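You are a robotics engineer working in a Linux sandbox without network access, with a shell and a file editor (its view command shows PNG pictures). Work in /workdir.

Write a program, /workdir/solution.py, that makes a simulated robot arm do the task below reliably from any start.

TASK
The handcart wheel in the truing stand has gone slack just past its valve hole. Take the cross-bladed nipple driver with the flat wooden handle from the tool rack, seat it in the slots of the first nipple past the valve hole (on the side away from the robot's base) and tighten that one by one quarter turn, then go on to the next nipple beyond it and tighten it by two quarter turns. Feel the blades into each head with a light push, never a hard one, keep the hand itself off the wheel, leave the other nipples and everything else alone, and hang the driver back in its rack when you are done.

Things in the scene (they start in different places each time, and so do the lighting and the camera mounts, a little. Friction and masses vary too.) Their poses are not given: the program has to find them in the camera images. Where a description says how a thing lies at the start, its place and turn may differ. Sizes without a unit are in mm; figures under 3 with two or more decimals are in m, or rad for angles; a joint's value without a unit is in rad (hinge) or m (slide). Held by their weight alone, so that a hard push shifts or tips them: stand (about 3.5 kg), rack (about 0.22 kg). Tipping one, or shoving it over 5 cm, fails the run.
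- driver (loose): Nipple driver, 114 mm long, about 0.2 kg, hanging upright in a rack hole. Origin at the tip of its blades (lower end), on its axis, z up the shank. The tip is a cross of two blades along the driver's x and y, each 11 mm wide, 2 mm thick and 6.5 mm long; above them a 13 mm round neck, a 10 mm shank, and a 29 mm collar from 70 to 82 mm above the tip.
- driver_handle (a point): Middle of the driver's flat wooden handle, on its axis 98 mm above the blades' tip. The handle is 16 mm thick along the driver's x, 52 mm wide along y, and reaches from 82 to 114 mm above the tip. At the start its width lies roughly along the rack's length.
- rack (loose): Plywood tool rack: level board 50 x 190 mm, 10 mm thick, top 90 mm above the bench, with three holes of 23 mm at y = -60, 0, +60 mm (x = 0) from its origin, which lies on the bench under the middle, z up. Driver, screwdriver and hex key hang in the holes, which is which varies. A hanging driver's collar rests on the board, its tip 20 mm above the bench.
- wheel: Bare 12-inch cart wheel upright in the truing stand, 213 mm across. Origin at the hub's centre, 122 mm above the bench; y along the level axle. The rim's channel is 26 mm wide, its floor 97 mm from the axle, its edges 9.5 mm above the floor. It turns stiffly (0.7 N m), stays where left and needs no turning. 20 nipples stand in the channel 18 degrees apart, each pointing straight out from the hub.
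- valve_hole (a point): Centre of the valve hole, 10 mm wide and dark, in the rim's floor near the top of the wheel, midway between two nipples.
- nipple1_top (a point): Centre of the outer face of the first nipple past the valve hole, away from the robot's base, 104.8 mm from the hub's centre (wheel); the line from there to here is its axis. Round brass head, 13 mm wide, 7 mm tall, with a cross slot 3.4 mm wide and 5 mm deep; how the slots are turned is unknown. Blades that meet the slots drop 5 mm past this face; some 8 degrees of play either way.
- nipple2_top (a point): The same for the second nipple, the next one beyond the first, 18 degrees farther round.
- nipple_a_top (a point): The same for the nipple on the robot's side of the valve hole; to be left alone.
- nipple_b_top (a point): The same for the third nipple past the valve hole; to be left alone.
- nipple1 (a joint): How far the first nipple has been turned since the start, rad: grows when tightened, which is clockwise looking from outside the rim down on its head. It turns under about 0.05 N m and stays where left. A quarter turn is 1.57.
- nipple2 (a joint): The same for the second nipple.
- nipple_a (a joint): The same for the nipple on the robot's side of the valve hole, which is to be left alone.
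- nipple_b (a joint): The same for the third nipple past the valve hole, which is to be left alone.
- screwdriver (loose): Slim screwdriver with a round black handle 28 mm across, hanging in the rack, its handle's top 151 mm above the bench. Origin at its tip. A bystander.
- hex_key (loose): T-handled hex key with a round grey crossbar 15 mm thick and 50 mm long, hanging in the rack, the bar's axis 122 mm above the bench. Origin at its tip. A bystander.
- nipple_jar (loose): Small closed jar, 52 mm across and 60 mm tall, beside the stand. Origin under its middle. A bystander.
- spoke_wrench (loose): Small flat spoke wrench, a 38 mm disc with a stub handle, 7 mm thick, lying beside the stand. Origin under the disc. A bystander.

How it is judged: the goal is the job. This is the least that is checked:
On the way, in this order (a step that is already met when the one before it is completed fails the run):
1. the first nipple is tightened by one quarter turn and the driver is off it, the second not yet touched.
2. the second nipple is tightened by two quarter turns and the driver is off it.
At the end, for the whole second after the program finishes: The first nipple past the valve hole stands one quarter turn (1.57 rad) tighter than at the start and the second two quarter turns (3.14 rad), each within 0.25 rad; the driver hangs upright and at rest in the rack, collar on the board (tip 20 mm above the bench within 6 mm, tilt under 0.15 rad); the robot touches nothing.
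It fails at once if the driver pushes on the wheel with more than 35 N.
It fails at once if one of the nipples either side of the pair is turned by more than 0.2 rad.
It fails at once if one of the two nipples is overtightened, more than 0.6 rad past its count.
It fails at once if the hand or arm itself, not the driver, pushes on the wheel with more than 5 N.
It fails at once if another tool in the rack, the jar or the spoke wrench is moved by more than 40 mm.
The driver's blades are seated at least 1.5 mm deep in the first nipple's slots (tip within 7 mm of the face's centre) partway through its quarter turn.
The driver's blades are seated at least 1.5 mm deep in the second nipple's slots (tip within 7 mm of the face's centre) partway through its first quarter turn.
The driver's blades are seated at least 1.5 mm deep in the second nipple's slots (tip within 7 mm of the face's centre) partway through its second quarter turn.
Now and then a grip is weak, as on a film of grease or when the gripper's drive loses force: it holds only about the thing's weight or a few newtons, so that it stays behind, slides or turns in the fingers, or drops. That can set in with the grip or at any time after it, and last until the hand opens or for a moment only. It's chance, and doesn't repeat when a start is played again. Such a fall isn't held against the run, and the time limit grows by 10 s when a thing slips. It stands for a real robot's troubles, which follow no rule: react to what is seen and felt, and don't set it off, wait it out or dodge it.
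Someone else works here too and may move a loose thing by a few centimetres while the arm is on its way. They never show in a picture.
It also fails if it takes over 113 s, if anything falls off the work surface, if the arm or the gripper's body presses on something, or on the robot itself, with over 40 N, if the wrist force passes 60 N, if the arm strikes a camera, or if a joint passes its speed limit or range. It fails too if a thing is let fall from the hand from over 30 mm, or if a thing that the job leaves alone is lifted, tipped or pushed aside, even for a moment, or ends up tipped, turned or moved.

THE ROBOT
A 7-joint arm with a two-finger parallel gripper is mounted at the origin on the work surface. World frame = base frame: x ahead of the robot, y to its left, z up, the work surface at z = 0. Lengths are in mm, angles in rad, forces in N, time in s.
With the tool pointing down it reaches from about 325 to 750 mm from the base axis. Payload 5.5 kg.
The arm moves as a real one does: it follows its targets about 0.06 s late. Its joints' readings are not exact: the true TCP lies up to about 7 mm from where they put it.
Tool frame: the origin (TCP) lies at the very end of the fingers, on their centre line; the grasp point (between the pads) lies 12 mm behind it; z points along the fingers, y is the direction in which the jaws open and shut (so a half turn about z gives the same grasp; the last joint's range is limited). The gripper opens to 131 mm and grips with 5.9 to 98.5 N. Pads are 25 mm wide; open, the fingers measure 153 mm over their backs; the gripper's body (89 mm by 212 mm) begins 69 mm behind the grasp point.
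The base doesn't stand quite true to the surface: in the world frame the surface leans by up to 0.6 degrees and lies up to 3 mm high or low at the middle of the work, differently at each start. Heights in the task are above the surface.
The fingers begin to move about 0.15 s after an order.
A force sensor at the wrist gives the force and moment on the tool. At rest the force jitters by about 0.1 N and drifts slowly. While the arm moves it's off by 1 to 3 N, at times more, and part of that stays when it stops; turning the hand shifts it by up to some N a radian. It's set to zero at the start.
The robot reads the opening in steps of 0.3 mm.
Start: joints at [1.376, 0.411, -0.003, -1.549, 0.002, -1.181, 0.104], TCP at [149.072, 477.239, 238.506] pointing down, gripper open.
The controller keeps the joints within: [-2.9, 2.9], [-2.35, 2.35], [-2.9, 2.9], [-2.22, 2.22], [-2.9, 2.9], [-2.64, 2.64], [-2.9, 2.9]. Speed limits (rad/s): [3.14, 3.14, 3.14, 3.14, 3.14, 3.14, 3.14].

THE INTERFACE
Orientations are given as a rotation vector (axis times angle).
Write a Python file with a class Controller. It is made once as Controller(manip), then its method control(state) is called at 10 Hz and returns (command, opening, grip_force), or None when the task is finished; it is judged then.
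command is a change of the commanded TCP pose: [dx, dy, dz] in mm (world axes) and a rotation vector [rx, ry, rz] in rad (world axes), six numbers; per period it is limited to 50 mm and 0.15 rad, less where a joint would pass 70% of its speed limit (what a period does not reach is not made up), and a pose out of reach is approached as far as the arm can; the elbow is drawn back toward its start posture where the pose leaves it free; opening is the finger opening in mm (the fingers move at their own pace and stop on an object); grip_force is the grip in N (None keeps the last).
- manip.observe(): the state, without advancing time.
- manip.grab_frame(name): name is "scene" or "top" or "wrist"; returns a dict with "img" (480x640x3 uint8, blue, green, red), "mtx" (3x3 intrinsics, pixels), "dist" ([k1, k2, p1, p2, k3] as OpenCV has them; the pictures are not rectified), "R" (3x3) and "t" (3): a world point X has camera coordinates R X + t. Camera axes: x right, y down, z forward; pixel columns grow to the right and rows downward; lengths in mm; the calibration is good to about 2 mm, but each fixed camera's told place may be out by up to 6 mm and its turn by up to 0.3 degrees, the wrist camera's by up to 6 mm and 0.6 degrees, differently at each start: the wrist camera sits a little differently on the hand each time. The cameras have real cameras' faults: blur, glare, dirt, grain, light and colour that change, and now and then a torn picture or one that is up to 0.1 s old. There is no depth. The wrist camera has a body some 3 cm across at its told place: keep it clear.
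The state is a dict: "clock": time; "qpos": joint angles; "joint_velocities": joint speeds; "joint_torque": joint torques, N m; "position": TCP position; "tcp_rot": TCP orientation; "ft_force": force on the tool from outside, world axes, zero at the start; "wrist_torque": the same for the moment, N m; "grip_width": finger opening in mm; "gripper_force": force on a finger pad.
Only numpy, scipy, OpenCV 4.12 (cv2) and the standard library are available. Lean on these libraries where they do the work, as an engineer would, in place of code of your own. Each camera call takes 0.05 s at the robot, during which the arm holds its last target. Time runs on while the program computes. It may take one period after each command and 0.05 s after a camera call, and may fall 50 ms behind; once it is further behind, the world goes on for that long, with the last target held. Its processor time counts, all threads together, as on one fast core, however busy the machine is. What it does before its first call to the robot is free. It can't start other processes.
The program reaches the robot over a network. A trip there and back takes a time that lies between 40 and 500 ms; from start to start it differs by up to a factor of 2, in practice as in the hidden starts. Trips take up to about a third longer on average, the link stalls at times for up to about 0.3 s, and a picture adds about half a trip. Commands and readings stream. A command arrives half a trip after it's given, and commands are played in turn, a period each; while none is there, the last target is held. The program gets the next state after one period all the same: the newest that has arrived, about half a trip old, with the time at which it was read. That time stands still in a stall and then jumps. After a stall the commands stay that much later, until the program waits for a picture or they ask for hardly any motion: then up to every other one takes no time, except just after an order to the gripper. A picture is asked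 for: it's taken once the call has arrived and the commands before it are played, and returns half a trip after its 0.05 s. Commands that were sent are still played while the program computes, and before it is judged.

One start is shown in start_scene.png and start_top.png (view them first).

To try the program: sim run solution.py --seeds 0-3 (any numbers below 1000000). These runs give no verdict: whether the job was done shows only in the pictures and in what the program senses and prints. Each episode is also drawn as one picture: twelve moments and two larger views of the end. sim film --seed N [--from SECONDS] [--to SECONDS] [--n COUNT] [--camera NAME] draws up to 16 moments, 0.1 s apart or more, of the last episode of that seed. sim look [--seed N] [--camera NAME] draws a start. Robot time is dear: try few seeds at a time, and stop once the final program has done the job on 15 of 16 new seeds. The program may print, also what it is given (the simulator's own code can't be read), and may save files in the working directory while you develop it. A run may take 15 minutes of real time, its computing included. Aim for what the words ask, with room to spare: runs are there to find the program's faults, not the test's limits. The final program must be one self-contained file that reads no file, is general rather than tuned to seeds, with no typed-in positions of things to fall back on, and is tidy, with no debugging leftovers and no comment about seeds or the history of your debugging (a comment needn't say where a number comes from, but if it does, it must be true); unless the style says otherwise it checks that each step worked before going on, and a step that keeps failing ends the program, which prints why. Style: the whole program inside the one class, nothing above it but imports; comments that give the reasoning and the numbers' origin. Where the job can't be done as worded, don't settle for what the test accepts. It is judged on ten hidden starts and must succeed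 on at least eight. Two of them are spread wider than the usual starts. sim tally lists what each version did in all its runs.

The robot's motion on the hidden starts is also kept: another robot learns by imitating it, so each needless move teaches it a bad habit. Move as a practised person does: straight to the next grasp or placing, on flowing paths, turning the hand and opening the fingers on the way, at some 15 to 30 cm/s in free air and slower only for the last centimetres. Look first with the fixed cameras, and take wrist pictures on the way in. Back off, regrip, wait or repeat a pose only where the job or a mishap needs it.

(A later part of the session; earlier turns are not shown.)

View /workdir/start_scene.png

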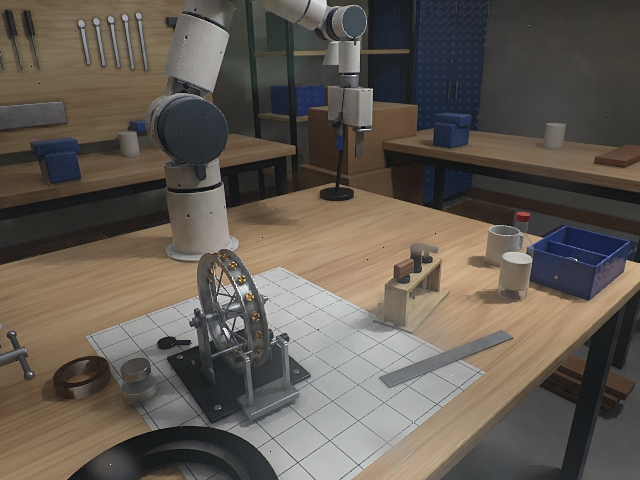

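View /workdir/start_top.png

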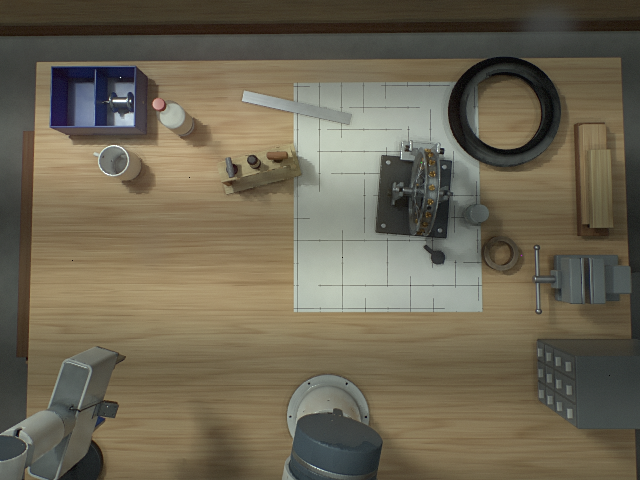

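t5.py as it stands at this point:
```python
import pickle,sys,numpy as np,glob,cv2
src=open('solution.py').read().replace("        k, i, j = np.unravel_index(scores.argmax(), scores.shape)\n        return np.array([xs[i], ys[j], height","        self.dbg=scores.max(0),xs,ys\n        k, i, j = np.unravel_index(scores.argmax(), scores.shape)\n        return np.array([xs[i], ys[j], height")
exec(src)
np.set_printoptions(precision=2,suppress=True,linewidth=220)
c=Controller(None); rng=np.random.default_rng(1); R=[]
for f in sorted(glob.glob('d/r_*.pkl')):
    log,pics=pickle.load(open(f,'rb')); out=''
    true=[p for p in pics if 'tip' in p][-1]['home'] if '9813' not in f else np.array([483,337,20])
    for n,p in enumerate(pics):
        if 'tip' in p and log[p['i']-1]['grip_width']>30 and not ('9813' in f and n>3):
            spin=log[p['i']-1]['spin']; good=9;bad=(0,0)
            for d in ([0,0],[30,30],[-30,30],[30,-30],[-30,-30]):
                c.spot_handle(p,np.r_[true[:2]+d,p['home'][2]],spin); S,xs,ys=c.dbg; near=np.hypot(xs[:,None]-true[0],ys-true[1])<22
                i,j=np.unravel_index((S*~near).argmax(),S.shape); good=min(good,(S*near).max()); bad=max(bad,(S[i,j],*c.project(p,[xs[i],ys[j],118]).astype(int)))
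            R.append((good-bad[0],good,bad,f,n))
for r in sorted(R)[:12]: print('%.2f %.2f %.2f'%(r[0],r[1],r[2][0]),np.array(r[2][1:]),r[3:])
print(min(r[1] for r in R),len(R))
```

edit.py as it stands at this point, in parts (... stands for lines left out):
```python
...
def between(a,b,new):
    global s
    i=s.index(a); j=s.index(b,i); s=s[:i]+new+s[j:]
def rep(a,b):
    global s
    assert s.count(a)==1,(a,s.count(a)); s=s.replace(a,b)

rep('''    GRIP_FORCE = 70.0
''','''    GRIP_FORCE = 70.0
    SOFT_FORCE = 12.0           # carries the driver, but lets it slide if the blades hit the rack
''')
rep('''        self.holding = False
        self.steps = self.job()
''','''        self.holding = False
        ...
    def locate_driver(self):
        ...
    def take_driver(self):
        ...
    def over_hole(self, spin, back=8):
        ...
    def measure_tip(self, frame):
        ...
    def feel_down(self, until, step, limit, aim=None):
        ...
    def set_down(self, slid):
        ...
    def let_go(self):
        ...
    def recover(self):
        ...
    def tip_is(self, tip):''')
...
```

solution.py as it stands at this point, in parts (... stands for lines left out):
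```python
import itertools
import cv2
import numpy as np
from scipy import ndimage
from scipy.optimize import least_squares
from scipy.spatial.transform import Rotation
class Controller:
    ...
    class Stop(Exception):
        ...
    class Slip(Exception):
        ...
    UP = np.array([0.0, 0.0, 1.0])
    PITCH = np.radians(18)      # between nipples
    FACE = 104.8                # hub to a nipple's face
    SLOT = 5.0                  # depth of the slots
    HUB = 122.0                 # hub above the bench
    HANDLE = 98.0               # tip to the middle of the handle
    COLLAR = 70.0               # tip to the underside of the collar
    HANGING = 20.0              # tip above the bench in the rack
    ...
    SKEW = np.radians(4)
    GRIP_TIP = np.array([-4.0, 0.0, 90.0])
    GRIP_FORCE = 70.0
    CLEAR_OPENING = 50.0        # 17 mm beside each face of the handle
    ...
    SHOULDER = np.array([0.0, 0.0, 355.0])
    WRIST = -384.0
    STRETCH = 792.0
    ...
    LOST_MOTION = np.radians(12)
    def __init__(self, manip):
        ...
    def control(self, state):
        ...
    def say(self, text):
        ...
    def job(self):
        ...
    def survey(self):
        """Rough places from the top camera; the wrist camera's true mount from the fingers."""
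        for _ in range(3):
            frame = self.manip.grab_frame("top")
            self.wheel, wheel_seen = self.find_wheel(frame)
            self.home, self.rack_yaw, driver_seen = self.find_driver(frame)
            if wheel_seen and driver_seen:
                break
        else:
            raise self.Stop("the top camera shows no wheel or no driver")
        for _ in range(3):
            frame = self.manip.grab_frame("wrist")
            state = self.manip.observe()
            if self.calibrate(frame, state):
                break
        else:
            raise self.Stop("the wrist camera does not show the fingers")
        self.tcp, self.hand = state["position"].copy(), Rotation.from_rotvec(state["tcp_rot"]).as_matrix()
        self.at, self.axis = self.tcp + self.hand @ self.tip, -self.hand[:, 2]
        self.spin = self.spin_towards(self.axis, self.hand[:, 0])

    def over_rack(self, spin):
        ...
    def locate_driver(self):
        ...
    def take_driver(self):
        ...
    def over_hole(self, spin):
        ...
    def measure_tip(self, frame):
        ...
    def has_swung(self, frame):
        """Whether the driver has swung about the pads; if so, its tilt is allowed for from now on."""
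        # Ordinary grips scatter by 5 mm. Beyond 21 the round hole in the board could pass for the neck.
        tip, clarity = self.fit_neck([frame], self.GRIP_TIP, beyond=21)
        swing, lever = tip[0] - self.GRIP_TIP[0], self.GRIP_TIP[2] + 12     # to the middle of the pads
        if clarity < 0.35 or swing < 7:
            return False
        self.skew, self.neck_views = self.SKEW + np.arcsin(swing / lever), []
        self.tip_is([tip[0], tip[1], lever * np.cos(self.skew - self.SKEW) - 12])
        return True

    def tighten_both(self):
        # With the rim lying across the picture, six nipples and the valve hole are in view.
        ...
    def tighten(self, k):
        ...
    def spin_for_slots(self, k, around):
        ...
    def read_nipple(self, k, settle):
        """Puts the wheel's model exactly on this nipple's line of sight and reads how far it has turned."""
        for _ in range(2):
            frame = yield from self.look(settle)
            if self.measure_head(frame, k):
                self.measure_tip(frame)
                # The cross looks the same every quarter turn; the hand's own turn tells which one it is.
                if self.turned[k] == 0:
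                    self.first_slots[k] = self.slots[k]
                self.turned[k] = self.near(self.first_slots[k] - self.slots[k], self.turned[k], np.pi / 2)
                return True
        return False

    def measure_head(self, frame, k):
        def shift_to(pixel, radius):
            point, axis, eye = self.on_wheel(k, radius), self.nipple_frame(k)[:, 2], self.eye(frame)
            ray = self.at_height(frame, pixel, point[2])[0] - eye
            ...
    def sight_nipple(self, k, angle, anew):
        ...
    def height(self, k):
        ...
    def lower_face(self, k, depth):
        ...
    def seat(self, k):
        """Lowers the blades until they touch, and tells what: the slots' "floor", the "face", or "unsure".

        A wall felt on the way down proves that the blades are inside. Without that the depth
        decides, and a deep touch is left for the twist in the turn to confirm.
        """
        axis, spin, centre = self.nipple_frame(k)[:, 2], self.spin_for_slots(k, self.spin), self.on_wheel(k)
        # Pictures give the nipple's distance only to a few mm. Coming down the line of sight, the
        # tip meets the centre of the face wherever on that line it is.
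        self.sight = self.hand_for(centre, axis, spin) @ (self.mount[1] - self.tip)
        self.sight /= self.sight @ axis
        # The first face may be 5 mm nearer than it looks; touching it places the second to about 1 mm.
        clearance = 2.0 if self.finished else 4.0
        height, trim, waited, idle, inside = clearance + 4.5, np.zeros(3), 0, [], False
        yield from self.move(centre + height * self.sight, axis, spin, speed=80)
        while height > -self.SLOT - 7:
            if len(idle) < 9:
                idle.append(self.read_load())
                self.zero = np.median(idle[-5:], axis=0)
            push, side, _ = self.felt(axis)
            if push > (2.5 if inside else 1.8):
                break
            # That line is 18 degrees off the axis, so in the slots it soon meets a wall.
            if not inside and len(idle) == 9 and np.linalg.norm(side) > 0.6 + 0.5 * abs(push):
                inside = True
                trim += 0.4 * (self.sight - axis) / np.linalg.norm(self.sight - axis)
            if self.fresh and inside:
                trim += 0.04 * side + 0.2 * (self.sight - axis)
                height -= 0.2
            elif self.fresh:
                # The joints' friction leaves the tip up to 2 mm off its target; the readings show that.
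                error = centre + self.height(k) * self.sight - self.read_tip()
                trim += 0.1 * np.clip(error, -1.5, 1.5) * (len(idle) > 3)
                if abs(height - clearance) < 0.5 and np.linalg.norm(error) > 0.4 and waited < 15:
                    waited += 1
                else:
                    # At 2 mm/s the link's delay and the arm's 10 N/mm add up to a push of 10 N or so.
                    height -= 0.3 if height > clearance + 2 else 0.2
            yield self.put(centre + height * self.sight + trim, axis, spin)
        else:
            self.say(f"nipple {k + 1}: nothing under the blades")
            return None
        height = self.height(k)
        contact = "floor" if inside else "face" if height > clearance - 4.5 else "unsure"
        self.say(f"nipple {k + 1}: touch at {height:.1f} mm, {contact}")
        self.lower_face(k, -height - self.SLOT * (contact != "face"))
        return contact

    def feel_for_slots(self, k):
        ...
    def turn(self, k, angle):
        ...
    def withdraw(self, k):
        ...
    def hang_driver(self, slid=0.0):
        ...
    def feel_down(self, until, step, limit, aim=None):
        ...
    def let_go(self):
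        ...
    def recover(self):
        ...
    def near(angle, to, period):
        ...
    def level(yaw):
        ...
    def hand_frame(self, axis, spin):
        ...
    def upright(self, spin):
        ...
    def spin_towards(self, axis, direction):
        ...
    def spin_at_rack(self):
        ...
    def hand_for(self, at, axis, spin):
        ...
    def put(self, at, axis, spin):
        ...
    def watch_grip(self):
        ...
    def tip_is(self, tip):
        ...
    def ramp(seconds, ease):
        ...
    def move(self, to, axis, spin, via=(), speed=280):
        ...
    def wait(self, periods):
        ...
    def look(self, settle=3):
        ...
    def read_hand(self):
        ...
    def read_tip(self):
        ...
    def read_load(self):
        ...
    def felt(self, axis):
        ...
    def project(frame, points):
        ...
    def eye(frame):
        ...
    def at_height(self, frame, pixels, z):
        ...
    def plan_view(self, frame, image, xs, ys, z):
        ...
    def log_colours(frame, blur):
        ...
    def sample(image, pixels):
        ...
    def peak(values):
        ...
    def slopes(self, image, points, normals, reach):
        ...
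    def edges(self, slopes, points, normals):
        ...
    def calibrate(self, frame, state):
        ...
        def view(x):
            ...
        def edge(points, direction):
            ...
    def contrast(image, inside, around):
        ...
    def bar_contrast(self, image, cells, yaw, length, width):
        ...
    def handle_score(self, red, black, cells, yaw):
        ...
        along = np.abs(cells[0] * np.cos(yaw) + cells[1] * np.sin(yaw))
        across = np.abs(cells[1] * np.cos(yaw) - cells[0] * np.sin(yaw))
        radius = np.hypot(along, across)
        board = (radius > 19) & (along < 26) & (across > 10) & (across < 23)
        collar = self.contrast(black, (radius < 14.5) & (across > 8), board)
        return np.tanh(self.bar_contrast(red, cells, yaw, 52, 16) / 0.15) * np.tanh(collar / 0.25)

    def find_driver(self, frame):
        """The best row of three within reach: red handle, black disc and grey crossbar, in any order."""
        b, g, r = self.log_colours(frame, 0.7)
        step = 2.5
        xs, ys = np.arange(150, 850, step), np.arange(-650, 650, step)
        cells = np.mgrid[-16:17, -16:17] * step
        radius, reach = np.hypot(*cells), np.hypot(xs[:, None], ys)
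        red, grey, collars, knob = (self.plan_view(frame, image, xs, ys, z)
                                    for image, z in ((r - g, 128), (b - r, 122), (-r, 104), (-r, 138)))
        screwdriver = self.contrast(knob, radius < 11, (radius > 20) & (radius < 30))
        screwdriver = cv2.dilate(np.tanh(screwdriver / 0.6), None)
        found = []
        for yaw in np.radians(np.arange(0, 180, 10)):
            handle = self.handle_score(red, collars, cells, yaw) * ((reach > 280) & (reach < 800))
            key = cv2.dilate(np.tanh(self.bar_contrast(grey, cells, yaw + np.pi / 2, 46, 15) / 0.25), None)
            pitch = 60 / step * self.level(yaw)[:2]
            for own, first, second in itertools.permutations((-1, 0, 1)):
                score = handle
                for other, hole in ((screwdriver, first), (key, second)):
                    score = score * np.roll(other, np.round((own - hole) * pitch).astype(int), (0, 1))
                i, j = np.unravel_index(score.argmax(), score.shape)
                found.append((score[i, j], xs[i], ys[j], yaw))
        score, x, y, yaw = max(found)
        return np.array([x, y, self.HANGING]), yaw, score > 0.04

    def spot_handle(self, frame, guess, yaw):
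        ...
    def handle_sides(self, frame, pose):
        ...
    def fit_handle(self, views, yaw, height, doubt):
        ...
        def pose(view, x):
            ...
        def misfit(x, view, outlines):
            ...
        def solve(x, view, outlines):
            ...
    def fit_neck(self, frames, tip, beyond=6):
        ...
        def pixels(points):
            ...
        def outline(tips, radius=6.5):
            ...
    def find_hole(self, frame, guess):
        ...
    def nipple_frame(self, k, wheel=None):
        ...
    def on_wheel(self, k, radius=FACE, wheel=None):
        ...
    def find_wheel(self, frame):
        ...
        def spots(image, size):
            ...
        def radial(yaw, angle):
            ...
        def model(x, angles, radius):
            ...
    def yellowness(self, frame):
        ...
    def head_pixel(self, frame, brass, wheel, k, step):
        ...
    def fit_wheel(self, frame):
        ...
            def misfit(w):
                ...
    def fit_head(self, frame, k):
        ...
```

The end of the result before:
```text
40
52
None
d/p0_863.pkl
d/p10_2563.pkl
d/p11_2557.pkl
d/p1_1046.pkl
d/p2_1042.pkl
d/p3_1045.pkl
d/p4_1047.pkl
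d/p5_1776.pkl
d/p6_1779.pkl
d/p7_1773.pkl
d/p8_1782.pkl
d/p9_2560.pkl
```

```bash
cd /workdir && cat > t8.py <<'E'
import pickle,sys,numpy as np,glob,cv2
src=open('solution.py').read().replace("        score, x, y, yaw = max(found)\n","        score, x, y, yaw = max(found); self.found=found\n")
exec(src); np.set_printoptions(precision=2,suppress=True,linewidth=220)
c=Controller(None); ims=[]; out={}
for f in sorted(glob.glob('st/*.pkl')):
    d=pickle.load(open(f,'rb')); p=d['top']; h,yaw,ok=c.find_driver(p); w,wok=c.find_wheel(p); cal=c.calibrate(d['wrist'],d['st'])
    best=max(c.found); other=max([q for q in c.found if np.hypot(q[1]-best[1],q[2]-best[2])>40],default=(0,0,0,0))
    left=max([q for q in c.found if q[2]>-50 and q[1]>300],default=(0,500,200,0))
    print(f,h[:2],'%.2f %.2f %.2f'%(yaw,best[0],other[0]),np.array(other[1:3]),w,wok,cal)
    q=c.project(p,[left[1],left[2],118]).astype(int); im=cv2.resize(p['img'][q[1]-30:q[1]+30,q[0]-50:q[0]+50],None,fx=2.3,fy=2.3,interpolation=cv2.INTER_CUBIC)
    cv2.putText(im,'%s %.2f/%.2f'%(f[3:-4],left[0],best[0]),(2,12),0,.4,(0,0,255)); cv2.circle(im,(116,70),2,(0,255,0),-1); ims.append(im); out[f]=left
while len(ims)%8: ims.append(ims[0]*0)
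cv2.imwrite('z2.png',np.vstack([np.hstack(ims[i:i+8]) for i in range(0,len(ims),8)])); pickle.dump(out,open('truth.pkl','wb'))
E
python3 t8.py
```

View /workdir/z2.png

```text
st/p0_863.pkl [670. 265.] 1.75 0.32 0.08 [720.   97.5] [472.32 -84.13 122.    -0.12  -0.2 ] True True
st/p10_2563.pkl [570. 290.] 1.22 0.14 0.01 [ 422.5 -617.5] [ 616.7  -124.77  122.     -0.51   -0.09] True True
st/p11_2557.pkl [582.5 157.5] 1.57 0.41 0.05 [ 495.  -387.5] [ 486.09 -266.83  122.     -0.2    -0.09] True True
st/p1_1046.pkl [492.5 335. ] 1.40 0.49 0.24 [ 667.5 -365. ] [573.07 -85.54 122.    -0.67  -0.13] True True
st/p2_1042.pkl [482.5 237.5] 1.75 0.48 0.06 [ 400.  -367.5] [ 592.22 -179.74  122.     -0.19    0.03] True True
st/p3_1045.pkl [525.  257.5] 1.22 0.57 0.15 [ 702.5 -345. ] [ 454.96 -279.38  122.     -0.47   -0.18] True True
st/p4_1047.pkl [587.5  72.5] 1.40 0.28 0.16 [612.5 185. ] [ 520.45 -186.99  122.     -0.24   -0.1 ] True True
st/p5_1776.pkl [692.5 140. ] 1.57 0.33 0.12 [ 390.  -227.5] [ 474.45 -221.54  122.     -0.01   -0.09] True True
st/p6_1779.pkl [445. 215.] 1.75 0.26 0.15 [ 685.  -412.5] [ 659.13 -135.24  122.     -0.19   -0.26] True True
st/p7_1773.pkl [487.5 167.5] 1.22 0.23 0.08 [390.  30.] [470.35  -9.71 122.    -0.37  -0.2 ] True True
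st/p8_1782.pkl [567.5 107.5] 1.40 0.43 0.13 [ 655.  -447.5] [497.25 -70.02 122.    -0.05  -0.16] True True
st/p9_2560.pkl [552.5 162.5] 1.75 0.44 0.11 [ 415.  -372.5] [640.93 -56.34 122.     0.13  -0.25] True True
st/s1218.pkl [600.  75.] 1.75 0.44 0.09 [ 397.5 -390. ] [ 519.14 -291.71  122.     -0.1    -0.07] True True
st/s1474.pkl [630.  102.5] 1.40 0.47 0.08 [ 387.5 -387.5] [ 530.22 -210.79  122.      0.34   -0.31] True True
st/s1708.pkl [400. 280.] 1.92 0.39 0.08 [ 462.5 -390. ] [ 479.65 -148.29  122.      0.08   -0.06] True True
st/s2505.pkl [572.5 215. ] 1.40 0.38 0.04 [167.5 550. ] [ 522.91 -210.45  122.      0.49   -0.28] True True
st/s2805.pkl [562.5 420. ] 1.22 0.47 0.09 [ 700. -385.] [ 602.13 -168.47  122.     -0.1    -0.17] True True
st/s283.pkl [540.  337.5] 1.22 0.25 0.03 [ 700.  -352.5] [595.36  -1.44 122.     0.31  -0.32] True True
st/s2921.pkl [507.5 245. ] 1.75 0.32 0.06 [490.  302.5] [490.31  -4.22 122.    -0.2   -0.03] True True
st/s3343.pkl [420.  267.5] 1.22 0.45 0.05 [ 552.5 -217.5] [ 564.57 -191.47  122.      0.52   -0.08] True True
st/s3863.pkl [585.  307.5] 1.75 0.51 0.05 [ 560.  -257.5] [ 502.44 -192.48  122.     -0.72   -0.37] True True
st/s417.pkl [517.5 222.5] 1.75 0.40 0.09 [ 427.5 -380. ] [619.13 -36.8  122.     0.8   -0.2 ] True True
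st/s420.pkl [555.  287.5] 1.75 0.41 0.04 [ 452.5 -340. ] [590.11 -71.1  122.     0.35  -0.13] True True
st/s437.pkl [452.5 235. ] 1.75 0.49 0.08 [ 717.5 -350. ] [446.25 -32.78 122.     0.23   0.05] True True
st/s4707.pkl [605.  167.5] 1.75 0.26 0.02 [ 642.5 -380. ] [527.72 -22.02 122.     0.01  -0.11] True True
st/s4720.pkl [425. 195.] 1.22 0.30 0.14 [ 415.  -137.5] [497.45 -77.51 122.    -0.09  -0.18] True True
st/s4827.pkl [457.5 172.5] 1.57 0.48 0.06 [ 400.  -202.5] [ 476.44 -163.83  122.      0.43    0.01] True True
st/s4926.pkl [635. 200.] 1.92 0.41 0.14 [ 692.5 -400. ] [ 517.74 -275.05  122.     -0.39   -0.09] True True
st/s517.pkl [597.5 140. ] 1.92 0.38 0.14 [ 697.5 -390. ] [ 523.54 -220.32  122.      0.25   -0.12] True True
st/s533.pkl [460.  247.5] 1.40 0.29 0.11 [ 442.5 -385. ] [ 540.24 -229.65  122.     -0.34   -0.04] True True
st/s543.pkl [432.5 247.5] 1.57 0.35 0.10 [ 670. -140.] [ 588.86 -124.73  122.     -0.05   -0.12] True True
st/s5442.pkl [627.5 270. ] 1.75 0.43 0.07 [625. -45.] [543.47 -57.63 122.     0.27  -0.32] True True
st/s5889.pkl [525.  232.5] 1.40 0.40 0.11 [ 632.5 -212.5] [ 576.4  -156.56  122.     -0.74   -0.22] True True
st/s5923.pkl [527.5 227.5] 1.40 0.50 0.16 [ 417.5 -342.5] [545.47 -70.85 122.     0.22  -0.25] True True
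st/s5976.pkl [560.  212.5] 1.92 0.15 0.11 [ 387.5 -395. ] [ 597.27 -204.71  122.     -0.21    0.02] True True
st/s6146.pkl [592.5 315. ] 1.75 0.43 0.10 [ 402.5 -375. ] [531.98 -14.11 122.     0.13  -0.1 ] True True
st/s6205.pkl [472.5 260. ] 1.75 0.48 0.09 [ 427.5 -300. ] [ 515.05 -273.93  122.      0.17   -0.29] True True
st/s6353.pkl [530. 300.] 1.40 0.27 0.14 [ 415. -375.] [ 429.62 -239.55  122.      0.34    0.03] True True
st/s6391.pkl [460.  322.5] 1.40 0.55 0.10 [ 690. -395.] [ 574.56 -150.07  122.     -0.11    0.01] True True
st/s6812.pkl [680.  207.5] 1.40 0.57 0.13 [ 412.5 -345. ] [605.09 -55.54 122.     0.18  -0.22] True True
st/s6842.pkl [482.5 310. ] 1.40 0.47 0.07 [ 665. -425.] [549.76 -11.02 122.    -0.31  -0.24] True True
st/s6923.pkl [545. 290.] 1.57 0.41 0.08 [630.  -12.5] [540.87 -31.81 122.     0.27   0.03] True True
st/s7553.pkl [422.5 320. ] 1.57 0.48 0.06 [ 415. -375.] [459.15 -17.47 122.    -0.56  -0.07] True True
st/s7590.pkl [592.5 100. ] 1.75 0.35 0.11 [ 405.  -372.5] [ 587.71 -107.35  122.     -0.27   -0.28] True True
st/s7732.pkl [487.5 177.5] 1.57 0.48 0.08 [ 357.5 -355. ] [ 646.47 -124.4   122.      0.74   -0.28] True True
st/s7787.pkl [597.5 142.5] 1.57 0.48 0.11 [155.  647.5] [ 427.44 -140.4   122.     -0.32    0.03] True True
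st/s8573.pkl [ 360. -385.] 1.75 0.14 0.13 [652.5  30. ] [ 480.27 -241.03  122.     -0.32    0.01] True True
st/s8585.pkl [485.  85.] 1.92 0.50 0.17 [ 695.  -392.5] [ 566.05 -190.49  122.      0.05   -0.18] True True
st/s9352.pkl [ 410.  -377.5] 2.97 0.10 0.10 [ 350. -340.] [ 613.11 -191.26  122.     -0.06    0.05] True True
st/s9557.pkl [570. 180.] 1.22 0.57 0.11 [ 527.5 -600. ] [549.3  -73.84 122.     0.07  -0.09] True True
st/s9773.pkl [592.5 202.5] 1.57 0.58 0.07 [ 527.5 -307.5] [ 469.04 -243.42  122.     -0.62   -0.08] True True
st/s9813.pkl [480.  342.5] 1.22 0.49 0.07 [ 425.  -162.5] [ 513.65 -204.65  122.     -0.42   -0.05] True True
```

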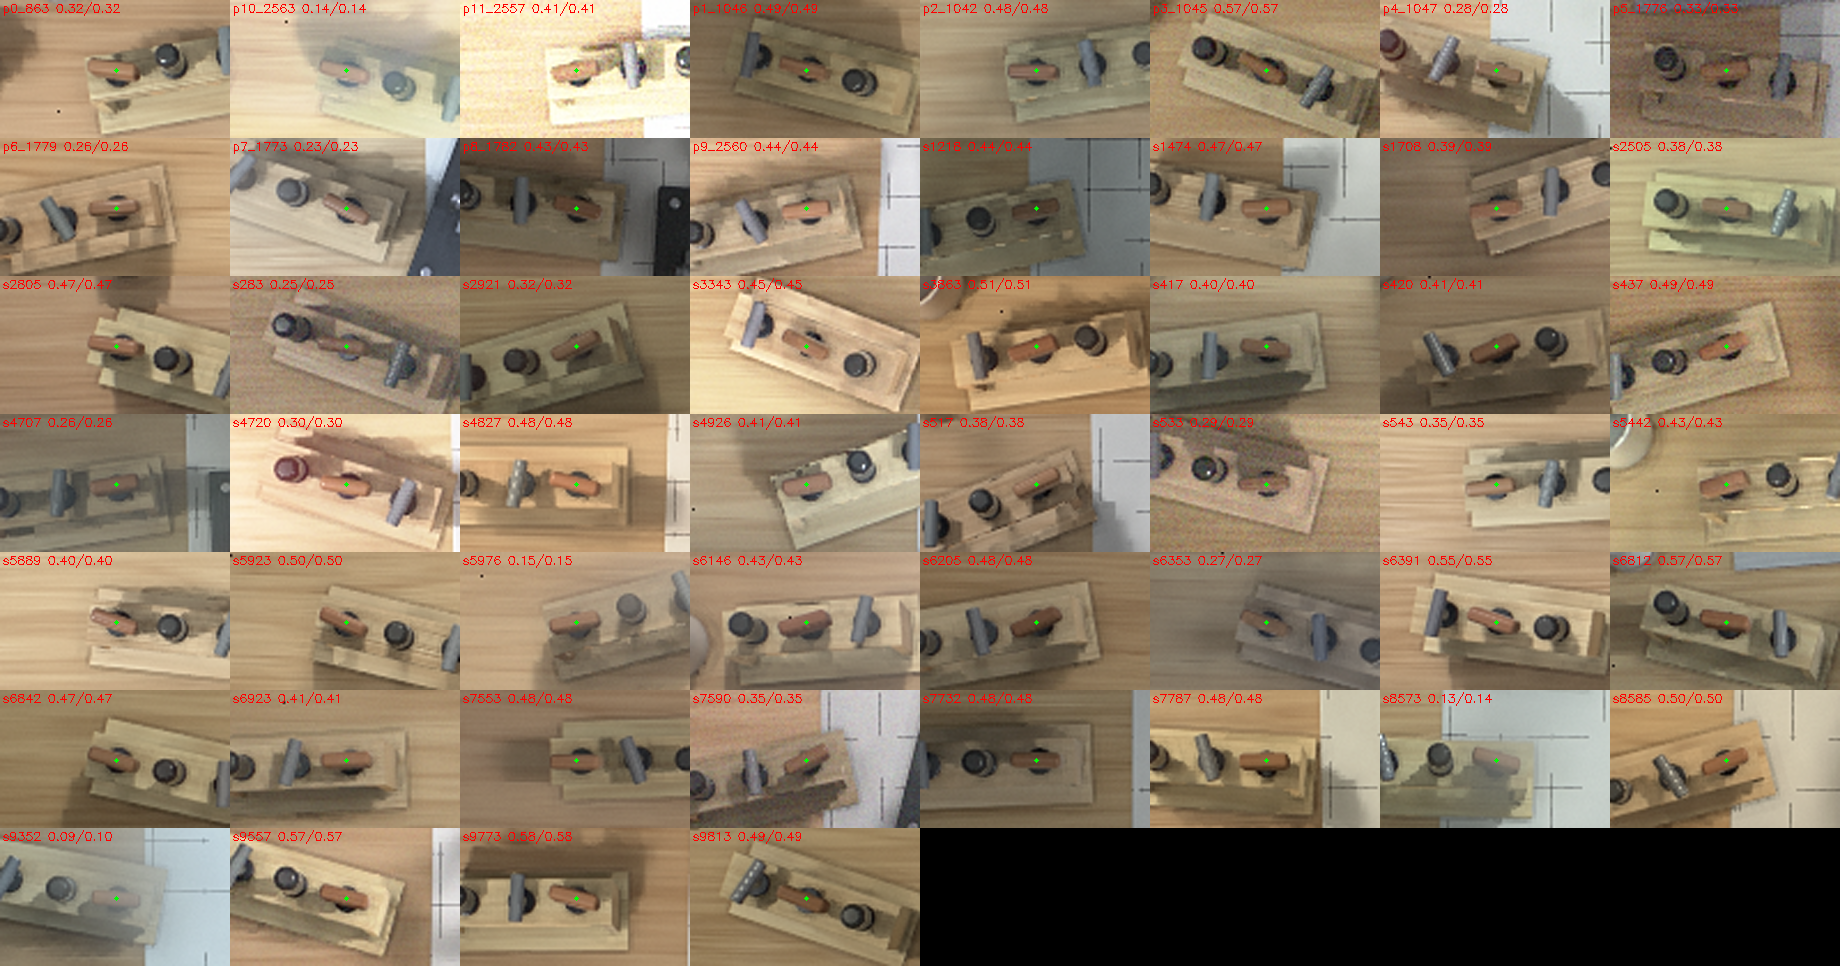

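```bash
cd /workdir && cat > t9.py <<'E'
import pickle,sys,numpy as np,glob,cv2,itertools
from solution import Controller
from multiprocessing import Pool
cv2.setNumThreads(1)
np.set_printoptions(precision=2,suppress=True,linewidth=220)
self=Controller(None); T=pickle.load(open('truth.pkl','rb'))
def find(a):
    f,(sig,fl,board)=a
    frame=pickle.load(open(f,'rb'))['top']
    b, g, r = self.log_colours(frame, 0.7)
    step = 2.5
    xs, ys = np.arange(150, 850, step), np.arange(-650, 650, step)
    cells = np.mgrid[-16:17, -16:17] * step
    radius, reach = np.hypot(*cells), np.hypot(xs[:, None], ys)
    red, grey, collars, knob = (self.plan_view(frame, image, xs, ys, z) for image, z in ((r - g, 128), (b - r, 122), (-r, 104), (-r, 138)))
    if sig:
        bl=lambda im:cv2.GaussianBlur(im,(0,0),sig/step)
        gain=0.25/np.sqrt(bl((collars-bl(collars))**2)+fl**2)
        red,grey,collars,knob=((im-bl(im))*gain for im in (red,grey,collars,knob))
    screwdriver = self.contrast(knob, radius < 11, (radius > 20) & (radius < 30))
    screwdriver = cv2.dilate(np.tanh(screwdriver / 0.6), None)
    best=0
    if board:
        wood=self.plan_view(frame,(r+g)/2-b,xs,ys,90); light=self.plan_view(frame,r,xs,ys,90)
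    for yaw in np.radians(np.arange(0, 180, 10)):
        handle = self.handle_score(red, collars, cells, yaw) * ((reach > 280) & (reach < 800))
        key = cv2.dilate(np.tanh(self.bar_contrast(grey, cells, yaw + np.pi / 2, 46, 15) / 0.25), None)
        pitch = 60 / step * self.level(yaw)[:2]
        if board:
            C=np.mgrid[-38:39,-38:39]*step; al=np.abs(C[0]*np.cos(yaw)+C[1]*np.sin(yaw)); ac=np.abs(C[1]*np.cos(yaw)-C[0]*np.sin(yaw))
            k=((al<85)&(ac>18)&(ac<25)).astype(np.float32); k/=k.sum(); m=cv2.filter2D(light,-1,k); sd=np.sqrt(np.clip(cv2.filter2D(light*light,-1,k)-m*m,0,None))
            plain=1/(1+(sd/board)**2)
        for own, first, second in itertools.permutations((-1, 0, 1)):
            score = handle
            for other, hole in ((screwdriver, first), (key, second))+(((plain,0),) if board else ()):
                score = score * np.roll(other, np.round((own - hole) * pitch).astype(int), (0, 1))
            best=np.maximum(best,score)
    near=np.hypot(xs[:,None]-T[f][1],ys-T[f][2])
    return (best*(near<15)).max(),(best*(near>30)).max()
if __name__=='__main__':
  with Pool(4) as P:
    for par in [(0,0,0),(0,0,.3),(30,.1,0),(50,.1,0),(30,.05,0),(30,.1,.3),(50,.1,.2)]:
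        R=np.array(P.map(find,[(f,par) for f in T])); print(par,'ratios',np.sort(R[:,0]/R[:,1])[:7],'min true %.2f max false %.2f'%(R[:,0].min(),R[:,1].max()),flush=True)
E
nproc; python3 t9.py
```

```text
4
(0, 0, 0) ratios [0.87 0.93 1.33 1.73 1.73 1.84 2.03] min true 0.09 max false 0.24
(0, 0, 0.3) ratios [0.89 1.5  1.85 2.07 2.25 2.99 3.49] min true 0.07 max false 0.11
(30, 0.1, 0) ratios [1.3  1.51 1.85 2.29 2.35 2.51 2.84] min true 0.23 max false 0.19
(50, 0.1, 0) ratios [1.52 1.77 2.24 2.42 2.89 2.92 3.03] min true 0.22 max false 0.20
(30, 0.05, 0) ratios [1.06 1.42 1.55 1.62 1.78 1.81 1.83] min true 0.27 max false 0.30
(30, 0.1, 0.3) ratios [1.2  1.3  1.97 2.03 2.12 2.26 2.75] min true 0.17 max false 0.17
(50, 0.1, 0.2) ratios [0.97 1.81 1.93 1.97 2.21 2.29 2.52] min true 0.13 max false 0.14
```

```bash
cd /workdir && python3 - <<'E'
s=open('t9.py').read()
s=s.replace("f,(sig,fl,board)=a","f,(sig,fl,board,sc)=a").replace("    near=np.hypot(xs","""    if sc:
        fr=pickle.load(open(f,'rb'))['scene']; b,g,r=self.log_colours(fr,0.6); m=r-g; sp=cv2.GaussianBlur(m,(0,0),2)-cv2.GaussianBlur(m,(0,0),6)
        best=best*(0.3+0.7*np.tanh(np.clip(self.plan_view(fr,cv2.dilate(sp,np.ones((5,5))),xs,ys,118),0,None)/sc))
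    near=np.hypot(xs""").replace("[(0,0,0),(0,0,.3),(30,.1,0),(50,.1,0),(30,.05,0),(30,.1,.3),(50,.1,.2)]","[(75,.1,0,0),(50,.16,0,0),(50,.1,0,.05),(50,.1,0,.1),(60,.13,0,.07)]")
open('t9.py','w').write(s)
E
python3 t9.py
```

```text
(75, 0.1, 0, 0) ratios [1.61 1.7  2.17 2.6  2.9  2.95 3.45] min true 0.21 max false 0.22
(50, 0.16, 0, 0) ratios [1.4  1.82 2.31 2.75 2.79 3.12 3.45] min true 0.13 max false 0.14
(50, 0.1, 0, 0.05) ratios [1.48 2.98 3.22 3.69 4.16 5.01 5.62] min true 0.22 max false 0.17
(50, 0.1, 0, 0.1) ratios [1.12 3.24 3.63 4.1  4.25 4.53 5.97] min true 0.17 max false 0.17
(60, 0.13, 0, 0.07) ratios [1.29 3.22 3.35 6.11 6.13 6.27 6.44] min true 0.15 max false 0.15
```

```bash
cd /workdir && cat > edit16.py <<'E'
exec(open('edit.py').read().split("rep('''    GRIP_FORCE")[0])
rep("self.find_driver(frame)",'self.find_driver(frame, self.manip.grab_frame("scene"))')
rep('"""Rough places from the top camera;','"""Rough places from the fixed cameras;')
rep('"the top camera shows no wheel or no driver"','"the fixed cameras show no wheel or no driver"')
rep("def find_driver(self, frame):","def find_driver(self, frame, side_frame):")
rep('''        screwdriver = self.contrast(knob''','''        # Haze may leave the rack fainter than clutter elsewhere, so contrast counts relative to
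        # that of the 6 cm around.
        rough = [image - cv2.GaussianBlur(image, (0, 0), 60 / step) for image in (red, grey, collars, knob)]
        red, grey, collars, knob = rough * (0.25 / np.sqrt(cv2.GaussianBlur(rough[2] ** 2, (0, 0), 60 / step) + 0.01))
        # The side camera should see red at the handle's height too, though something may hide it.
        b, g, r = self.log_colours(side_frame, 0.6)
        spots = cv2.dilate(cv2.GaussianBlur(r - g, (0, 0), 2) - cv2.GaussianBlur(r - g, (0, 0), 6), np.ones((5, 5)))
        spots = np.clip(self.plan_view(side_frame, spots, xs, ys, self.HANGING + self.HANDLE), 0, None)
        likely = (0.3 + 0.7 * np.tanh(spots / 0.05)) * ((reach > 280) & (reach < 800))
        screwdriver = self.contrast(knob''')
rep("cells, yaw) * ((reach > 280) & (reach < 800))","cells, yaw) * likely")
rep("yaw, score > 0.04","yaw, score > 0.07")
open('solution.py','w').write(s)
E
python3 edit16.py; awk 'length>120{print FILENAME": "FNR}' solution.py; python3 - <<'E'
import pickle,glob,numpy as np,time
from solution import Controller as C
np.set_printoptions(precision=1,suppress=True,linewidth=200)
c=C(None); T=pickle.load(open('truth.pkl','rb')); E=[]
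for f in T:
    d=pickle.load(open(f,'rb')); t0=time.process_time(); h,y,ok=c.find_driver(d['top'],d['scene']); E.append([np.hypot(h[0]-T[f][1],h[1]-T[f][2]),abs(y-T[f][3]),not ok,time.process_time()-t0])
print(np.max(E,0).round(2).tolist())
for f in sorted(glob.glob('d/r_*.pkl')):
    log,pics=pickle.load(open(f,'rb')); T1=[l for l in log if l['tag']=='tighten/turn']
    if not T1: continue
    n=[i for i,p in enumerate(pics) if p['where'].startswith('look')][0]; p=pics[n+1]; prior=p['home'][2]+102
    c.home=p['home']; c.wheel=pics[n]['wheel'].copy()
    top=c.on_wheel(0,wheel=T1[0]['wheel'])[2]; fit=c.on_wheel(0,wheel=p['wheel'])[2]
    print(f,'prior %.1f fit %.1f touch %.1f | touch-fit %.1f touch-prior %.1f'%(prior,p['wheel'][2],p['wheel'][2]+top-fit,top-fit,p['wheel'][2]+top-fit-prior),p['tip'],np.linalg.norm(p['home'][:2]).round(),np.linalg.norm(p['wheel'][:2]).round())
E
```

```text
[5.59, 0.0, 0.0, 0.99]
d/r_100.pkl prior 120.8 fit 117.9 touch 117.3 | touch-fit -0.6 touch-prior -3.4 [-5.1 -0.4 89.9] 495.0 672.0
d/r_2359.pkl prior 118.1 fit 119.3 touch 119.3 | touch-fit 0.0 touch-prior 1.2 [-4.2 -0.2 89.8] 707.0 525.0
d/r_2550.pkl prior 119.3 fit 119.3 touch 119.3 | touch-fit 0.0 touch-prior 0.0 [-3.4 -0.9 89.2] 715.0 478.0
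d/r_2641.pkl prior 118.5 fit 116.4 touch 117.0 | touch-fit 0.6 touch-prior -1.4 [-3.2 -0.4 90.6] 540.0 627.0
d/r_2805.pkl prior 118.4 fit 119.1 touch 120.7 | touch-fit 1.6 touch-prior 2.3 [-4.6 -0.4 88.8] 692.0 622.0
d/r_3343.pkl prior 120.1 fit 120.7 touch 119.2 | touch-fit -1.5 touch-prior -0.9 [-1.3 -0.4 88.9] 494.0 597.0
d/r_3971.pkl prior 116.5 fit 115.2 touch 114.8 | touch-fit -0.4 touch-prior -1.7 [-2.6 -0.  88.5] 588.0 550.0
d/r_408.pkl prior 117.0 fit 117.9 touch 119.1 | touch-fit 1.2 touch-prior 2.2 [-4.2 -0.6 89.6] 595.0 550.0
d/r_437.pkl prior 120.6 fit 120.7 touch 121.8 | touch-fit 1.1 touch-prior 1.2 [-9.1  0.  91.1] 517.0 453.0
d/r_4926.pkl prior 116.7 fit 117.1 touch 119.2 | touch-fit 2.0 touch-prior 2.5 [-6.  -0.1 89.4] 667.0 581.0
d/r_543.pkl prior 119.1 fit 115.5 touch 115.0 | touch-fit -0.5 touch-prior -4.1 [ 0.7  0.3 89.4] 499.0 610.0
d/r_6168.pkl prior 118.4 fit 117.2 touch 118.4 | touch-fit 1.2 touch-prior 0.0 [-0.2 -0.5 88.7] 578.0 504.0
d/r_6391.pkl prior 116.9 fit 116.0 touch 117.4 | touch-fit 1.4 touch-prior 0.4 [-3.2 -0.4 88.3] 566.0 595.0
d/r_6842.pkl prior 119.5 fit 116.3 touch 121.4 | touch-fit 5.1 touch-prior 1.9 [-6.4 -0.2 89.2] 577.0 550.0
d/r_6844.pkl prior 120.5 fit 120.1 touch 120.5 | touch-fit 0.4 touch-prior 0.0 [-1.  -0.2 89.2] 593.0 582.0
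d/r_7553.pkl prior 119.4 fit 115.3 touch 118.1 | touch-fit 2.8 touch-prior -1.3 [-4.3 -0.  89.9] 524.0 453.0
d/r_7590.pkl prior 115.1 fit 110.6 touch 114.9 | touch-fit 4.2 touch-prior -0.2 [-4.4 -0.8 90.1] 606.0 601.0
d/r_8044.pkl prior 118.9 fit 116.3 touch 117.1 | touch-fit 0.8 touch-prior -1.8 [-1.1 -0.1 88.4] 513.0 471.0
d/r_9442.pkl prior 120.2 fit 117.0 touch 116.2 | touch-fit -0.9 touch-prior -4.0 [-4.   0.2 88.2] 582.0 529.0
```

```bash
cd /workdir && cat > edit17.py <<'E'
exec(open('edit.py').read().split("rep('''    GRIP_FORCE")[0])
rep('''            return False
        self.wheel = wheel
''','''            return False
        # Touch finds the faces nearer to the height told by the rack than to the fitted one, by
        # about two to one, so the wheel is slid that far along the line of sight.
        sight = self.eye(frame) - self.on_wheel(0, wheel=wheel)
        wheel[:3] += 0.7 * (height - wheel[2]) * sight / sight[2]
        self.wheel = wheel
''')
rep('''        # Touch finds the faces nearer to the height told by the rack than to the fitted one, by
        # about two to one, so the wheel is slid that far along the line of sight.
''','''        # The fit's height is at times 5 mm too low, which would bring the blades down early and hard.
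        # So the wheel is slid along the line of sight, most of the way to the height told by the rack.
''')
rep("# The first face may be 5 mm nearer than it looks;","# The first face may be 4 mm nearer than it looks;")
rep("clearance = 2.0 if self.finished else 4.0","clearance = 2.0 if self.finished else 3.5")
rep("height > clearance - 4.5 else","height > -2 else")
open('solution.py','w').write(s)
E
python3 edit17.py; awk 'length>120{print FILENAME": "FNR}' solution.py; python3 mkdev.py; sim run solution.py --seeds 38-39 | grep -v drawn;  sim run solution.py --seeds 33-33 | grep -v drawn; sim run solution.py --seeds 60-67 | grep -v drawn
```

```text
seed 38: ran (55.78 s, 0.72 s of it while the program computed)
  peaks (forces smoothed over 0.04 s; joint_speed as a share of its limit): {'wrist_N': 10.27, 'joint_speed': 0.43}
  printed:
      9.6 s  holding the driver
     22.4 s  nipple 1: touch at -3.4 mm, floor
     26.4 s  nipple 1 stands 1.57 rad tighter, by picture
     38.0 s  nipple 2: touch at -5.5 mm, floor
     44.4 s  nipple 2 stands 3.13 rad tighter, by picture
     54.0 s  done
seed 39: ran (53.82 s, 0.81 s of it while the program computed)
  peaks (forces smoothed over 0.04 s; joint_speed as a share of its limit): {'wrist_N': 18.15, 'joint_speed': 0.71}
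  printed:
      8.9 s  holding the driver
     23.1 s  nipple 1: touch at -6.9 mm, unsure
     27.2 s  nipple 1 stands 1.58 rad tighter, by picture
     35.5 s  nipple 2: touch at -3.4 mm, floor
     41.8 s  nipple 2 stands 3.18 rad tighter, by picture
     52.0 s  done
2 run
seed 33: ran (54.13 s, 0.73 s of it while the program computed)
  peaks (forces smoothed over 0.04 s; joint_speed as a share of its limit): {'wrist_N': 14.49, 'joint_speed': 0.38}
  printed:
      8.9 s  holding the driver
     20.4 s  nipple 1: touch at -1.2 mm, floor
     24.5 s  nipple 1 stands 1.57 rad tighter, by picture
     35.0 s  nipple 2: touch at -5.5 mm, floor
     41.3 s  nipple 2 stands 3.15 rad tighter, by picture
     52.4 s  done
1 run
seed 60: ran (49.37 s, 0.86 s of it while the program computed)
  peaks (forces smoothed over 0.04 s; joint_speed as a share of its limit): {'wrist_N': 13.05, 'joint_speed': 0.33}
  printed:
      8.8 s  holding the driver
     20.1 s  nipple 1: touch at -5.6 mm, floor
     24.2 s  nipple 1 stands 1.57 rad tighter, by picture
     31.7 s  nipple 2: touch at -3.6 mm, unsure
     38.0 s  nipple 2 stands 3.13 rad tighter, by picture
     47.7 s  done
seed 61: ran (53.23 s, 0.8 s of it while the program computed)
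  peaks (forces smoothed over 0.04 s; joint_speed as a share of its limit): {'wrist_N': 16.93, 'joint_speed': 0.29}
  printed:
      9.1 s  holding the driver
     21.4 s  nipple 1: touch at -5.0 mm, floor
     25.5 s  nipple 1 stands 1.56 rad tighter, by picture
     34.1 s  nipple 2: touch at -3.8 mm, floor
     40.5 s  nipple 2 stands 3.18 rad tighter, by picture
     51.4 s  done
seed 62: ran (52.93 s, 0.81 s of it while the program computed)
  peaks (forces smoothed over 0.04 s; joint_speed as a share of its limit): {'wrist_N': 15.38, 'joint_speed': 0.49}
  printed:
      8.9 s  holding the driver
     20.4 s  nipple 1: touch at -0.9 mm, floor
     24.4 s  nipple 1 stands 1.54 rad tighter, by picture
     34.4 s  nipple 2: touch at -3.9 mm, floor
     40.7 s  nipple 2 stands 3.20 rad tighter, by picture
     51.1 s  done
seed 63: ran (55.66 s, 0.81 s of it while the program computed)
  peaks (forces smoothed over 0.04 s; joint_speed as a share of its limit): {'wrist_N': 18.72, 'joint_speed': 0.4}
  printed:
      8.8 s  holding the driver
     21.2 s  nipple 1: touch at -5.6 mm, unsure
     25.3 s  nipple 1 stands 1.58 rad tighter, by picture
     37.0 s  nipple 2: touch at -6.1 mm, floor
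     43.4 s  nipple 2 stands 3.14 rad tighter, by picture
     53.8 s  done
seed 64: ran (53.43 s, 0.78 s of it while the program computed)
  peaks (forces smoothed over 0.04 s; joint_speed as a share of its limit): {'wrist_N': 11.29, 'joint_speed': 0.37}
  printed:
      8.5 s  holding the driver
     21.8 s  nipple 1: touch at -3.6 mm, unsure
     25.8 s  nipple 1 stands 1.57 rad tighter, by picture
     35.0 s  nipple 2: touch at -5.5 mm, floor
     41.3 s  nipple 2 stands 3.13 rad tighter, by picture
     51.7 s  done
seed 65: ran (55.81 s, 0.9 s of it while the program computed)
  peaks (forces smoothed over 0.04 s; joint_speed as a share of its limit): {'wrist_N': 17.62, 'joint_speed': 0.36}
  printed:
     10.1 s  holding the driver
     22.1 s  nipple 1: touch at -4.3 mm, floor
     26.2 s  nipple 1 stands 1.57 rad tighter, by picture
     35.7 s  nipple 2: touch at -5.4 mm, floor
     42.0 s  nipple 2 stands 3.13 rad tighter, by picture
     53.9 s  done
seed 66: ran (53.47 s, 0.78 s of it while the program computed)
  peaks (forces smoothed over 0.04 s; joint_speed as a share of its limit): {'wrist_N': 11.43, 'joint_speed': 0.24}
  printed:
      8.6 s  holding the driver
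     21.4 s  nipple 1: touch at -6.6 mm, unsure
     25.5 s  nipple 1 stands 1.50 rad tighter, by picture
     35.8 s  nipple 2: touch at -7.0 mm, floor
     42.1 s  nipple 2 stands 3.14 rad tighter, by picture
     51.8 s  done
seed 67: ran (54.39 s, 0.82 s of it while the program computed)
  peaks (forces smoothed over 0.04 s; joint_speed as a share of its limit): {'wrist_N': 18.01, 'joint_speed': 0.36}
  printed:
      9.0 s  holding the driver
     21.9 s  nipple 1: touch at -5.5 mm, floor
     25.9 s  nipple 1 stands 1.57 rad tighter, by picture
     35.2 s  nipple 2: touch at -4.5 mm, floor
     41.5 s  nipple 2 stands 3.13 rad tighter, by picture
     52.6 s  done
8 run
```

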